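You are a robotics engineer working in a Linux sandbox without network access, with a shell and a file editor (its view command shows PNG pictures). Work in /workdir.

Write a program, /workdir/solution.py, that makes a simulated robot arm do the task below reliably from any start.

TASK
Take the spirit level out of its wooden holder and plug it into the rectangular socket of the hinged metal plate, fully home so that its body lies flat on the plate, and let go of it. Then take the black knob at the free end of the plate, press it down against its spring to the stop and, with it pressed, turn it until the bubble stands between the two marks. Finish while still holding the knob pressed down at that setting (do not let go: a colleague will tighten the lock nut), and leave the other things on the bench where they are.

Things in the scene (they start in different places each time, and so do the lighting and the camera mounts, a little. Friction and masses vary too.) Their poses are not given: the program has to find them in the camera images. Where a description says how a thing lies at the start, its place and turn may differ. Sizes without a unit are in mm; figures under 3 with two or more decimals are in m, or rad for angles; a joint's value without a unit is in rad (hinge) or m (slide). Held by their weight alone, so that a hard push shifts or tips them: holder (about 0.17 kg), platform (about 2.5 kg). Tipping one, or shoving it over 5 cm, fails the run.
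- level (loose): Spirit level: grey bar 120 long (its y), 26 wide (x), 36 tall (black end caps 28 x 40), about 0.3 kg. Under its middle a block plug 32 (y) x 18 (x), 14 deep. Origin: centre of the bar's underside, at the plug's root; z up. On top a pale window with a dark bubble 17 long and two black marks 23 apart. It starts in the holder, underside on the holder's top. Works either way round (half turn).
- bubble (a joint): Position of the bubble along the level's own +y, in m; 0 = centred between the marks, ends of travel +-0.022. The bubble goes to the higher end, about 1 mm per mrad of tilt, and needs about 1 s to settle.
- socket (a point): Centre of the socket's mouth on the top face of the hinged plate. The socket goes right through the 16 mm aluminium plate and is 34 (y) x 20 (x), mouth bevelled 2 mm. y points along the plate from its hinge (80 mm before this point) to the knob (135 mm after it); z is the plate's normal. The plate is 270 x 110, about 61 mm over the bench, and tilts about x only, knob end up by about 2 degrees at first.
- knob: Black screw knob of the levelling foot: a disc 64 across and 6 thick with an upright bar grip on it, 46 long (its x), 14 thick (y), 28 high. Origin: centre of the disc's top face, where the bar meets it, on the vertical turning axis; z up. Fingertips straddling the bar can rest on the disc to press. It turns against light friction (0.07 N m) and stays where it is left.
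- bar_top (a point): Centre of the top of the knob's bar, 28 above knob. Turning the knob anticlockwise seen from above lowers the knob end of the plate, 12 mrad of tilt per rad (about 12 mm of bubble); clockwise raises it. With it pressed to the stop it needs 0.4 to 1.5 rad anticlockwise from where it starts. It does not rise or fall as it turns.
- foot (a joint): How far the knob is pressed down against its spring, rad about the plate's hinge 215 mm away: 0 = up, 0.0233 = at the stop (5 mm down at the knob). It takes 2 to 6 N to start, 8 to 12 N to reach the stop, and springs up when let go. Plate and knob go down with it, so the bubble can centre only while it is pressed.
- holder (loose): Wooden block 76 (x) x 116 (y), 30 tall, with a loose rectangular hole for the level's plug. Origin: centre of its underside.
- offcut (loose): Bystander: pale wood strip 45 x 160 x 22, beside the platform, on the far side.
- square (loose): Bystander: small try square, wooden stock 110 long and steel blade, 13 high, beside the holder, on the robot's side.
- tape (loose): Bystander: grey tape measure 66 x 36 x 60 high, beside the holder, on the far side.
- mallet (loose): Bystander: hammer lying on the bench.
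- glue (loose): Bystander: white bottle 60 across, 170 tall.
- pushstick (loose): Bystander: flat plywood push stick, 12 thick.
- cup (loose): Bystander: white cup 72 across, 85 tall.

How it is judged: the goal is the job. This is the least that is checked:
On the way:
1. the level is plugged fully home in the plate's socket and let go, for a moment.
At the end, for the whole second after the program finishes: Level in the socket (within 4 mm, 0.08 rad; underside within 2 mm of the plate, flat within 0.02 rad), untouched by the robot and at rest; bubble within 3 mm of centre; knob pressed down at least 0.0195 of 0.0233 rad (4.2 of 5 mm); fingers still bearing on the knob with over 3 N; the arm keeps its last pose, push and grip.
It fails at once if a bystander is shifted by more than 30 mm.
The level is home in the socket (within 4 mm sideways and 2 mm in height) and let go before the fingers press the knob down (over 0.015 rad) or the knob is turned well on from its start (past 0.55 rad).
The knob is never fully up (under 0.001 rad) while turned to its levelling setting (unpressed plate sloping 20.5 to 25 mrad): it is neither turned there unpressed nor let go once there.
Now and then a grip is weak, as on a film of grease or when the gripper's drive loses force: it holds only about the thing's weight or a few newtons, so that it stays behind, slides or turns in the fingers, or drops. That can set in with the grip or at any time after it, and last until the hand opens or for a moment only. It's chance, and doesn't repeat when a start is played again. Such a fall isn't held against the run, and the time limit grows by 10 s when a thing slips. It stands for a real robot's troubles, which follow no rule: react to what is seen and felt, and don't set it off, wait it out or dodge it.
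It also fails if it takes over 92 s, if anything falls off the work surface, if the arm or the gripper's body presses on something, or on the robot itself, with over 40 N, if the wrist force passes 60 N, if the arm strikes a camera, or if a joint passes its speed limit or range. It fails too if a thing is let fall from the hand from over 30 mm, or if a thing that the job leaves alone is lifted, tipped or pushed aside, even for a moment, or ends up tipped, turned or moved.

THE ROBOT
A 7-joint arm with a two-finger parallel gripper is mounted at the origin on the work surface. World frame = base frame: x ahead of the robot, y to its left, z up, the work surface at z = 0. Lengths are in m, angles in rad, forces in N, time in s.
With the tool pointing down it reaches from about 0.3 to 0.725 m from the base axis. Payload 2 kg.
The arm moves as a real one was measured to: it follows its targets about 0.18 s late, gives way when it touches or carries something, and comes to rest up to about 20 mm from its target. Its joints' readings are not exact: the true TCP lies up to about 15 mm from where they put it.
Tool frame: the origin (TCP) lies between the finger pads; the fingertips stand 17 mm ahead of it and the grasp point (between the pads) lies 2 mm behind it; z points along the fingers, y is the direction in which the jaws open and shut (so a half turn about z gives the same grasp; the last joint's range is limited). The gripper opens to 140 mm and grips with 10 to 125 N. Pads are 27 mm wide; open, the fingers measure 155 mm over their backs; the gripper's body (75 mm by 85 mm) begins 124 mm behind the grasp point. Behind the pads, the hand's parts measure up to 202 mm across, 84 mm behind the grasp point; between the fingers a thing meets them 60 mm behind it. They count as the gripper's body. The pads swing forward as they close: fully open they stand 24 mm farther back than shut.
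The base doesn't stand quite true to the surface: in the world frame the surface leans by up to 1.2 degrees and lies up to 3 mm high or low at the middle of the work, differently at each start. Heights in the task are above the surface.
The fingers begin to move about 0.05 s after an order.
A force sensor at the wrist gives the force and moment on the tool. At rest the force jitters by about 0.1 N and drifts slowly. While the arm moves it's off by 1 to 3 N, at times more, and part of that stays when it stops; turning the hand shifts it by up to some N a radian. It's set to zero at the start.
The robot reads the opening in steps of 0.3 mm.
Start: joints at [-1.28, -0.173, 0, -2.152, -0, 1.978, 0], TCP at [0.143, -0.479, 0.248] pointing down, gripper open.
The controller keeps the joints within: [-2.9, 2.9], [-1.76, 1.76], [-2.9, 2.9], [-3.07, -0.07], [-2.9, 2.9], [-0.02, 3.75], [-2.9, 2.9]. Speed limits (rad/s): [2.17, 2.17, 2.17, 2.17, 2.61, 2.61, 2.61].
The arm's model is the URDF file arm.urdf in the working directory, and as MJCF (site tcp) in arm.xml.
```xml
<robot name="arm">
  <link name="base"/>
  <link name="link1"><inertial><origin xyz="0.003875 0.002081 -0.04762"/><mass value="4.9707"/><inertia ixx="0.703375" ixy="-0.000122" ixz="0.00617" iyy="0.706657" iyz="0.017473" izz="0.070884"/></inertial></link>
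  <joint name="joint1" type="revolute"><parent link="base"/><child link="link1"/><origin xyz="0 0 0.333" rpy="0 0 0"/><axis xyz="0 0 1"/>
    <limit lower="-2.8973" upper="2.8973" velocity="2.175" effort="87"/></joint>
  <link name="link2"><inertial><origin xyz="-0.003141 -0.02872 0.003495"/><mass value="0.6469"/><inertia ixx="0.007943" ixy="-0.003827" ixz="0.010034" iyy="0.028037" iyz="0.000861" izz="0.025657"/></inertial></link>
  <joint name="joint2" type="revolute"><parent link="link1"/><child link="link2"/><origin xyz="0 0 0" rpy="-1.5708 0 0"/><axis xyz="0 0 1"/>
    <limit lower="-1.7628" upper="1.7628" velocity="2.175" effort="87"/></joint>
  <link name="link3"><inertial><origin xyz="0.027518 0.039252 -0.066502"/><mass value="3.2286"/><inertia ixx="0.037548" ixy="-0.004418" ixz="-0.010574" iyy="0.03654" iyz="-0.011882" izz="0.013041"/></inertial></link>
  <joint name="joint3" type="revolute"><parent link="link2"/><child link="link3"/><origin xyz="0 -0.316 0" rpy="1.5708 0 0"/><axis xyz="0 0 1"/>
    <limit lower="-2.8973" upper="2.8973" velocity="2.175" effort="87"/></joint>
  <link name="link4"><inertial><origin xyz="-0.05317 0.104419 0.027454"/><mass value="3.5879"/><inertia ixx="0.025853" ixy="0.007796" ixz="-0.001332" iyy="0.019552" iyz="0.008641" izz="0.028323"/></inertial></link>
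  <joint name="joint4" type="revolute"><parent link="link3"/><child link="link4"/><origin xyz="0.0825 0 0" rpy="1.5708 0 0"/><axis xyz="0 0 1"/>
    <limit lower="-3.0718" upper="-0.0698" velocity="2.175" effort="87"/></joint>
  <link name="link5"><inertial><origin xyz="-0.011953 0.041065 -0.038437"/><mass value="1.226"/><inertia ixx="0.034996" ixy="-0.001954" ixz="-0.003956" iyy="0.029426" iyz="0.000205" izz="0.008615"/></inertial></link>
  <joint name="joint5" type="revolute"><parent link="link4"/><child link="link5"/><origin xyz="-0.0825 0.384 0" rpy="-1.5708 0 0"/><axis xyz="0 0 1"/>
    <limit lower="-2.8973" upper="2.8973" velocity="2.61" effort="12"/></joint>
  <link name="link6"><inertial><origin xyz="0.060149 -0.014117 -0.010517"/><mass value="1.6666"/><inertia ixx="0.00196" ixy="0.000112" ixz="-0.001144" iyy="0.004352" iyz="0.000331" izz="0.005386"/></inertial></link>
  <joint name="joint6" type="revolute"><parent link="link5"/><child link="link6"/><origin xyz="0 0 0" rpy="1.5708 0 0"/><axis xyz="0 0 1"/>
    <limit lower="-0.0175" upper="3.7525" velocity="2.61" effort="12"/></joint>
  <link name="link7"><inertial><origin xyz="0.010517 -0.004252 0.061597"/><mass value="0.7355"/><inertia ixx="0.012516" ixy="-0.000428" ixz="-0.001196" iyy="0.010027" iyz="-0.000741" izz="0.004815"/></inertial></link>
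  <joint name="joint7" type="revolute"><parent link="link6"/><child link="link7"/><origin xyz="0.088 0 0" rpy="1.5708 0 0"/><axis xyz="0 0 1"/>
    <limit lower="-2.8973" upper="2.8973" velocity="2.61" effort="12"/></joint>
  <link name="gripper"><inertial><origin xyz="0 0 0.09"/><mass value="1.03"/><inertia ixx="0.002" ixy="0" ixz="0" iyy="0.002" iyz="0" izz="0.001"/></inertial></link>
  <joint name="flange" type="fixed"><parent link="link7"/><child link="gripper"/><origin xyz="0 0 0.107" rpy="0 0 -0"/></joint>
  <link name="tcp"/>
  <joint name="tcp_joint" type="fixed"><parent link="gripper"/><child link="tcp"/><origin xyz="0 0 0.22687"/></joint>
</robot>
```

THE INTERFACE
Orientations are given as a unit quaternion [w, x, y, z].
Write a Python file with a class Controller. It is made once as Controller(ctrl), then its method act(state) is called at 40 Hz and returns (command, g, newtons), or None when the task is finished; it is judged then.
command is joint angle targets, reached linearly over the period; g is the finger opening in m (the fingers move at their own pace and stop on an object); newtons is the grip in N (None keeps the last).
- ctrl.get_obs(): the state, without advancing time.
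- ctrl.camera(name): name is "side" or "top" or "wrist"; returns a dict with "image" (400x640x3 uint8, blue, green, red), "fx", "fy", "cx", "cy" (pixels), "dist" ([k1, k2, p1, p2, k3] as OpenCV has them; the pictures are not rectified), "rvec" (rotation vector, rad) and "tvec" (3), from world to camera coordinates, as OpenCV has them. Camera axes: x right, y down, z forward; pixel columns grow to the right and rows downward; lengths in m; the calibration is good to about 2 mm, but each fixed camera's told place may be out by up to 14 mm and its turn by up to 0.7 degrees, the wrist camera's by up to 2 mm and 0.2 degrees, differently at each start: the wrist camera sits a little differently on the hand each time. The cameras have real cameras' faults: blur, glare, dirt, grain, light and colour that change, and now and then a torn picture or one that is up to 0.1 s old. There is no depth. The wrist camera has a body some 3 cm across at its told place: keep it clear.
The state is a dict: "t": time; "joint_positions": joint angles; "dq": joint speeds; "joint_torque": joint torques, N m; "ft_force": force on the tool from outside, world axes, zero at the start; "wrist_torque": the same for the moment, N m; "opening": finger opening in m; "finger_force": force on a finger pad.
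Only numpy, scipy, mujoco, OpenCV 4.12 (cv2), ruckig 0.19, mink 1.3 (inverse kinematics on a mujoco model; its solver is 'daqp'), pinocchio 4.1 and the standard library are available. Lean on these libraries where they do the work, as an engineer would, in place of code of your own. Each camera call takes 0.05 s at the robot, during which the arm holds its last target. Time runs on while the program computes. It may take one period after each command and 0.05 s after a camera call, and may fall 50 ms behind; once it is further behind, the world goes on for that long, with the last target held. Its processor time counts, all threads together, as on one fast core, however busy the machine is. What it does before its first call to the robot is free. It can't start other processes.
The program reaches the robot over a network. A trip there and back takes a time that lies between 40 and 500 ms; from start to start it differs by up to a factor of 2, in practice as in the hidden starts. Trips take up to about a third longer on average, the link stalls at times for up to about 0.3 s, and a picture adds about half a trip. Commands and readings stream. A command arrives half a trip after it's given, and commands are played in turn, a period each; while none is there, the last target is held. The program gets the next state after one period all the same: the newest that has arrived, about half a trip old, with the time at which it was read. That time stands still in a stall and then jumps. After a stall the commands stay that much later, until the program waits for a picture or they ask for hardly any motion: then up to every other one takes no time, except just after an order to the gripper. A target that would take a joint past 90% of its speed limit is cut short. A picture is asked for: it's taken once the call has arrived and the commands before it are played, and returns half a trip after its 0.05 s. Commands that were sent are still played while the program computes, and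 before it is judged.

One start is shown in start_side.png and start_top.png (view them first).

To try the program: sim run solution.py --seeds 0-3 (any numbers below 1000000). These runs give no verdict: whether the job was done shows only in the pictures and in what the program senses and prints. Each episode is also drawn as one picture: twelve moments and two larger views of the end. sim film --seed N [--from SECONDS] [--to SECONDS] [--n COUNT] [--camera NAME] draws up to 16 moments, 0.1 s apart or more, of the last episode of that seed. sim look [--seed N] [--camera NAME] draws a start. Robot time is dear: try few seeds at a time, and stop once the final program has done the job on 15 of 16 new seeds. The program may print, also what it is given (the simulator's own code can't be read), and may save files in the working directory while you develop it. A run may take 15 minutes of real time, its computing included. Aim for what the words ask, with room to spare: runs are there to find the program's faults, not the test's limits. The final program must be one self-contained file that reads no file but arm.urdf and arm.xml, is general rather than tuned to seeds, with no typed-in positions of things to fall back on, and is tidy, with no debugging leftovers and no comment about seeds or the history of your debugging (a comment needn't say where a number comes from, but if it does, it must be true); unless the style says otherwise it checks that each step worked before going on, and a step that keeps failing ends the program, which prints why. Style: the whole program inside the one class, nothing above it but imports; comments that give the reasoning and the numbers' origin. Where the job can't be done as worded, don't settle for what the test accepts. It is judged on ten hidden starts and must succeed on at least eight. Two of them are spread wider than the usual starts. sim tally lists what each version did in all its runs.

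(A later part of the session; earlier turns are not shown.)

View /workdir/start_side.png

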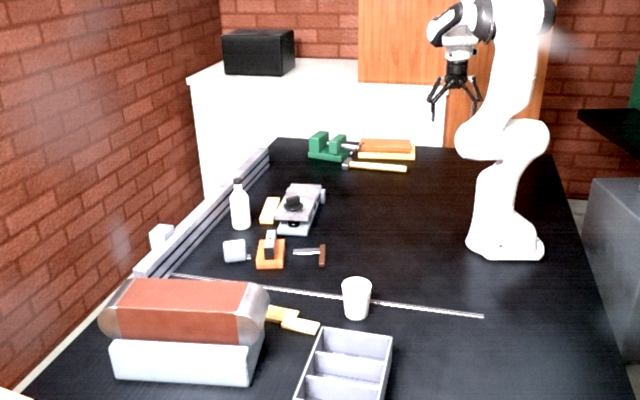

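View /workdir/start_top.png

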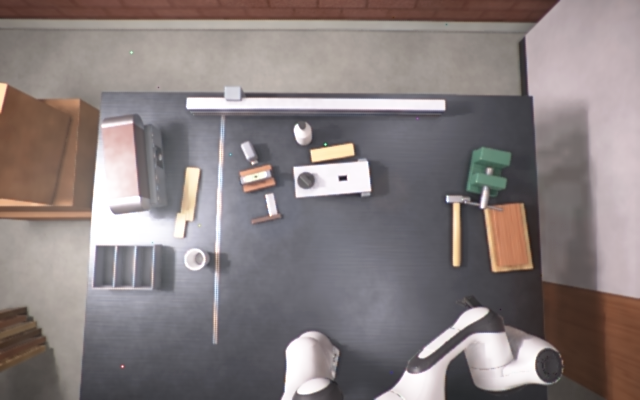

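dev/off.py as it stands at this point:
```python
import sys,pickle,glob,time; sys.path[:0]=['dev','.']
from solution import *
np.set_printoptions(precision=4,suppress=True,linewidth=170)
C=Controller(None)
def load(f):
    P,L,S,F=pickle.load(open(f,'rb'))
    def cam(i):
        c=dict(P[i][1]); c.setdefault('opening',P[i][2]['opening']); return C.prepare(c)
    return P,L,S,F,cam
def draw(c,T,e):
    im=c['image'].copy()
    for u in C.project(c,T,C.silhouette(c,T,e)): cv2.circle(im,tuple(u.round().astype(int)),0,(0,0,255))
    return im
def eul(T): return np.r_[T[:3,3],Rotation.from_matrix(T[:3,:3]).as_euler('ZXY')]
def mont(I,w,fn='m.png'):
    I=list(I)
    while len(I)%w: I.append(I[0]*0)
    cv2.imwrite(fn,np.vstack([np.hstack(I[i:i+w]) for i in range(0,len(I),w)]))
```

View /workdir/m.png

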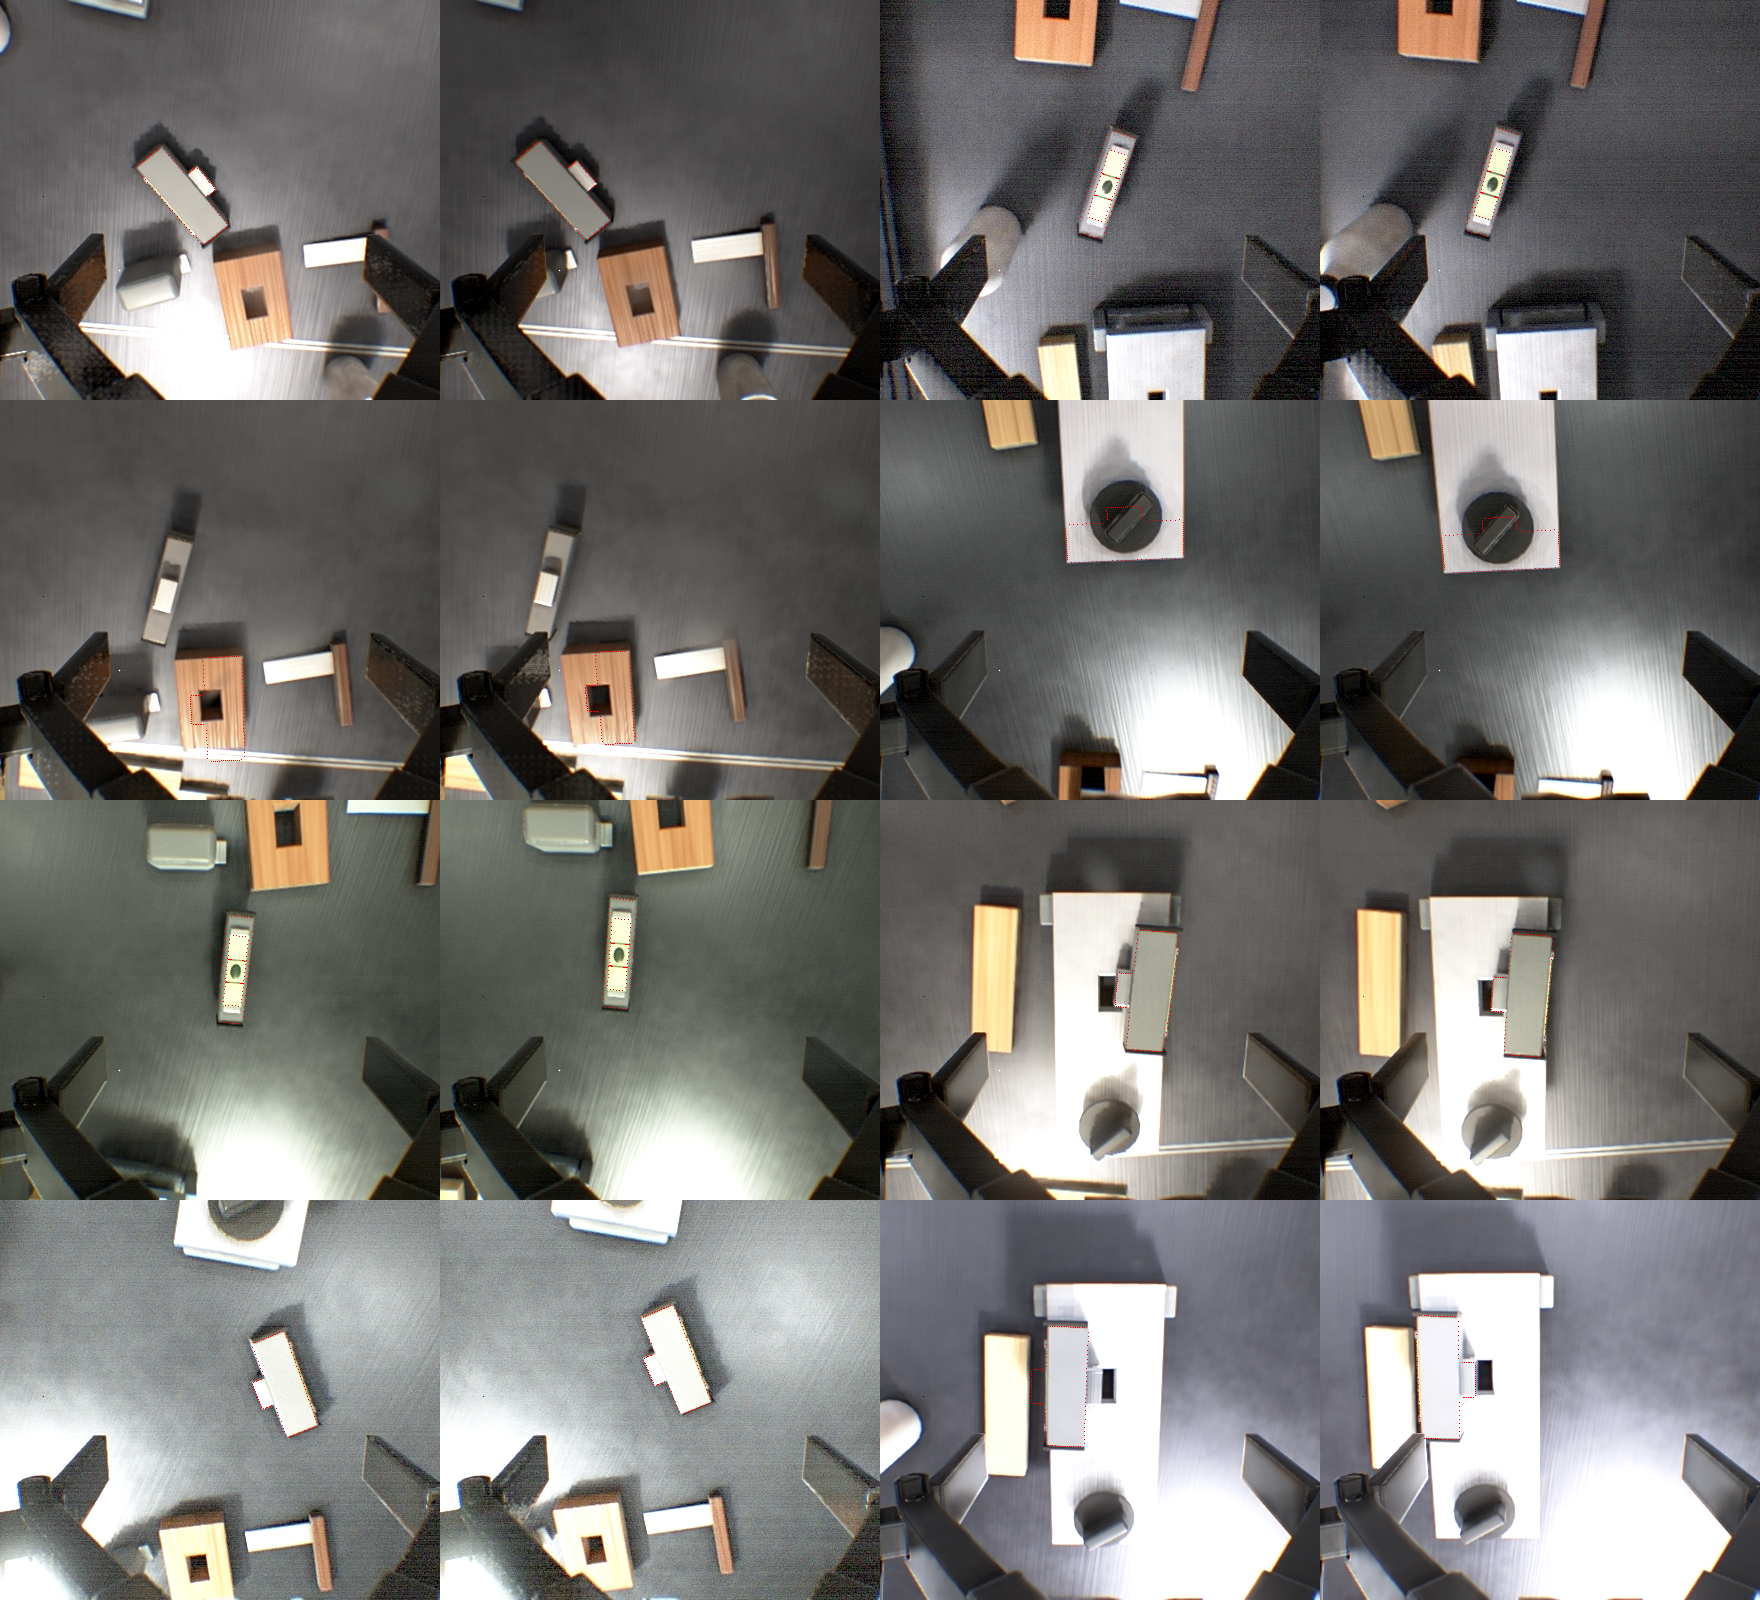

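```bash
cd /workdir; cat > dev/t_res.py <<'E'
from off import *
E=C.level_edges; key=[tuple(np.r_[e[3:5].round(),e[6],np.sign(e[0]) if abs(e[4])>.5 else 0, np.sign(e[1]) if abs(e[3])>.5 else 0]) for e in E]; K=sorted(set(key),key=lambda k:(k[2],k[3],k[4])); print([k[2:] for k in np.array(K).astype(int).tolist()])
def resid(c,T):
    pts=C.silhouette(c,T,E); px,al,ac=C.trace(c,T,pts,E); off=np.arange(-5,5.1,.25); line=px[:,None]+off[:,None]*ac[:,None]
    pr=C.sample(c['smooth'],line); st=C.response(E[:,6:7],pr[:,:-8],pr[:,4:-4],pr[:,8:]); seen=C.sample(c['clear'],px[None])[0]>0; o=[]
    for k in K:
        m=np.array([a==k for a in key])&seen
        if m.sum()<2: o.append('    --   '); continue
        s=st[m].mean(0); sg=1 if k[2]!=5 else (1 if k[0]>0 else -1)*-k[4]
        o.append(f'{off[4:-4][s.argmax()]*sg:+5.2f}/{s.max():3.0f}')
    return ' '.join(o)
for idx in (4,5,7,10):
  for f in sorted(glob.glob('dev/old/*'))+sorted(glob.glob('dev/drops/*')):
    P,L,S,F,cam=load(f)
    if idx>5 and 'drops' in f: continue
    c=cam(idx); T=[x for x in F if x[0]==idx][0][2]
    if idx==10: C.plate=T; C.see_plate(c); T=C.plate
    T,s=C.see_level(c,T,E,(.003,.005),[.003,.003,1e-4,1e-4,1e-4,.05]); print(idx,round(s,2),resid(c,T))
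E
python3 dev/t_res.py
```

```text
[[0, -1, 0], [0, 0, -1], [0, 0, 1], [0, 1, 0], [3, 0, -1], [3, 0, 1], [4, -1, 0], [4, 1, 0], [5, 0, -1], [5, 0, 1]]
4 0.77 +0.25/ 44 -0.25/ 38 -4.00/ 60 +0.25/ 31 +1.50/  4 +0.00/ 12 -2.00/ 36 -1.75/ 34 -0.25/ 54 -0.00/ 50
4 0.62 -0.25/ 18 -0.25/ 14 -4.00/ 31 +0.00/ 24 -0.25/ 11 +0.25/ 10 -0.75/ 10 -1.50/ 21 +0.25/ 26 -0.00/ 21
4 0.83 -0.25/ 61 +1.50/ 18 -2.75/ 67 -0.50/ 57 -0.25/ 17 +0.00/ 24 -1.50/ 33 +0.50/ 25 -0.00/ 57 -0.50/ 48
4 0.81 -0.25/ 54 +0.00/ 38 -3.00/ 63 +0.00/ 47 -1.75/ 19 -0.25/ 27 -1.50/ 30 +0.00/ 34 -0.75/ 34 -0.00/ 59
4 0.27 +3.75/  0 +0.50/ 21 +4.00/ 52 +0.75/ 34 +4.00/  0 +3.25/  0 +4.00/  2 -4.00/  9 -0.00/  0 -3.50/  0
4 0.76 -0.75/ 64 -1.50/ 17 -4.00/ 19 -0.50/ 48 -0.50/ 14 +0.50/ 20 -2.00/ 19 -0.75/ 26 -0.00/ 39 +0.25/ 47
4 0.79 +0.00/ 45 -0.25/ 41 -3.00/ 88 -0.25/ 40 -1.25/ 15 -0.25/ 25 -3.25/ 20 -2.25/ 42 -0.25/ 48 -0.00/ 38
4 0.64 +4.00/ 51 -2.25/ 39 -4.00/ 60 +0.25/ 25 +0.00/  5 -1.25/ 10 -1.75/ 56 +0.00/ 29 -0.75/ 49 -0.00/ 59
4 0.73 -0.50/ 51 -0.50/ 12 -4.00/ 59 -0.50/ 61 -0.50/ 19 -0.50/ 33 -2.75/ 18 +2.00/ 22 -0.25/ 36 -0.25/ 33
4 0.81 -0.25/ 48 +0.00/ 16 -2.50/ 56 -1.00/ 68 -0.75/ 17 -0.50/ 33 -2.25/ 27 -2.25/ 31 -0.50/ 51 -0.25/ 47
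4 0.81 +0.50/ 38 -0.75/ 35 -1.50/ 61 +0.25/ 40 -3.50/  6 -0.50/ 29 -3.00/ 25 -2.25/ 28 -0.25/ 65 -0.25/ 64
4 0.82 +0.00/ 50 -0.75/ 38 -4.00/ 74 +0.00/ 56 -1.00/ 13 -1.25/ 31 -1.50/ 45 -0.75/ 31 -1.00/ 66 -0.25/ 56
4 0.84 -0.25/ 66 -1.00/ 20 -2.25/ 58 -0.25/ 59 -1.75/ 15 -0.50/ 27 -1.50/ 26 +0.25/ 30 -0.50/ 43 -0.25/ 57
4 0.42 -0.50/ 18 -1.25/ 23 -4.00/ 95 +4.00/ 13 -0.25/ 11 -4.00/  0 -1.00/ 16 -0.50/ 59 -0.00/ 23 -0.50/ 16
5 0.72 +3.00/ 25 +0.25/ 40 -3.50/ 64 +0.50/ 53 +0.25/  6 +0.75/  4 -3.00/ 34 +0.00/ 45 +0.25/ 60 -0.25/ 58
5 0.65 -0.25/ 16 -0.25/ 31 -0.75/ 16 -0.50/ 30 -0.25/ 12 +1.00/  8 -0.50/ 13 -2.25/ 16 -0.25/ 25 -0.00/ 22
5 0.82 -0.50/ 55 +1.00/ 22 -1.75/ 59 -0.25/ 37 -0.25/ 14 +0.00/ 26 -1.00/ 27 +0.50/ 40 -0.25/ 34 -0.00/ 49
5 0.72 -0.25/ 73 -0.50/ 42 -3.25/ 53 -0.25/ 66 -1.00/ 23 +0.00/ 30 -1.75/ 26 -4.00/ 44 -1.00/ 31 -0.00/ 65
5 0.43 +4.00/  7 -1.00/ 17 -0.75/ 57 +2.50/ 24 -4.00/  0 +0.50/  0 -0.25/ 18 -4.00/ 25 -1.00/ 15 -0.50/ 19
5 0.75 -0.75/ 57 -1.25/ 26 -4.00/ 13 -0.50/ 31 -0.25/ 14 -0.25/ 20 -2.75/ 25 -0.50/ 29 -0.25/ 21 -0.25/ 35
5 0.86 -0.50/ 43 -0.25/ 44 -2.25/ 88 -0.25/ 70 -1.25/ 15 -0.50/ 26 -1.25/ 33 +0.50/ 28 -0.25/ 55 -0.25/ 38
5 0.74 +0.50/ 39 -0.50/ 47 -4.00/ 42 -0.75/ 57 -1.50/ 21 -1.50/ 13 -0.50/ 45 +0.00/ 20 -0.50/ 55 -0.75/ 61
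5 0.73 -0.50/ 67 -0.75/  8 -3.50/ 52 -0.50/ 76 -0.25/ 19 -1.00/ 43 -0.75/ 19 +1.00/ 21 -0.50/ 37 -0.25/ 33
5 0.28 -1.75/ 14 +0.00/ 40     --    -0.50/ 39 +4.00/ 10     --    -0.50/ 15 +0.00/ 17 +2.50/  1     --   
5 0.81 +0.00/ 54 -0.25/ 41 -2.50/ 35 -0.25/ 67 -2.50/ 11 -0.75/ 32 +0.00/ 26 -0.25/ 33 -0.25/ 62 -0.75/ 51
5 0.74 -0.50/ 52 -0.50/ 30 -4.00/ 45 +0.00/ 57 -1.00/ 19 -1.25/ 30 -2.75/ 26 -4.00/ 37 -0.25/ 44 -0.50/ 62
5 0.82 -0.50/ 71 -1.00/ 35 -2.25/ 55 -0.25/ 61 -1.00/ 20 -0.25/ 27 -1.00/ 20 +0.50/ 29 -0.00/ 33 -0.25/ 52
5 0.58 +0.50/ 26 -1.50/ 32 -4.00/ 86 +4.00/ 55 -0.75/ 20 -0.50/  3 +4.00/  9 +0.25/ 32 -0.00/ 71 -0.50/ 53
7 0.84 +0.75/ 55 +0.50/ 29 +0.50/ 18 -1.75/ 63 -0.50/ 18 +0.00/ 28 -0.25/ 73 +0.25/ 27 +0.25/ 32 -0.00/ 30
7 0.75 -0.50/ 55 -0.25/ 38 -4.00/ 28 -0.25/ 54 -1.50/ 25 +0.00/ 22 -1.00/ 64 -3.00/ 28 -0.25/ 53 -0.00/ 36
7 0.85 -0.50/ 59 +0.75/ 19 -4.00/ 42 -0.50/ 48 -0.25/ 14 -1.00/ 29 -0.75/ 53 -0.25/ 56 -0.25/ 47 -0.00/ 48
7 0.74 -0.25/ 68 -0.50/ 33 -4.00/ 36 -0.50/ 55 -1.50/ 21 -1.25/ 36 -0.75/ 52 -4.00/ 24 -0.75/ 35 -0.25/ 54
7 0.55 +2.50/ 19 -0.25/ 34 -4.00/ 36 +2.00/ 29 -1.00/ 18 +0.25/  4 +0.00/ 24 -2.00/ 39 -0.25/ 41 -0.50/ 28
7 0.64 -0.50/ 26 +0.00/ 16 -4.00/ 12 -0.50/ 44 +0.00/ 10 +0.25/ 14 -1.50/ 47 -1.50/  9 +0.25/ 19 +0.25/ 18
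10 0.73 -0.25/ 72 -1.50/ 41 +2.00/ 32 +0.00/ 70 +0.00/ 24 +0.25/ 18 +4.00/ 25 -4.00/ 37 -0.00/ 53 -0.00/ 53
10 0.76 -0.25/ 62 -2.50/ 26 +1.50/ 21 -0.25/ 66 -2.00/ 17 +0.00/ 21 -1.25/ 21 -4.00/ 26 -0.00/ 43 -0.25/ 49
10 0.58 +0.50/ 82 +0.75/ 27 +4.00/ 12 +0.50/ 54 -3.00/ 14 -2.75/ -1 +0.75/ 39 -4.00/ 36 -0.50/  0 +0.50/  0
10 0.83 +0.25/ 69 -0.50/ 43 -1.50/ 34 +0.00/ 44 +0.75/  9 +1.75/ 14 -0.50/ 50 -1.25/ 22 +0.25/ 54 +0.25/ 60
10 0.61 +0.75/ 14 -2.00/ 70 +1.50/ 34 +1.00/ 30 -0.50/  1 +2.75/  4 -0.75/  5 -4.00/ 28 -0.00/ 39 -0.00/ 46
10 0.61 -0.25/ 51 -2.50/ 26 -2.25/ 11 -0.25/ 55 -0.50/ 24 -0.75/ 12 -2.50/ 12 -4.00/ 16 -0.25/ 36 -0.00/ 35
```

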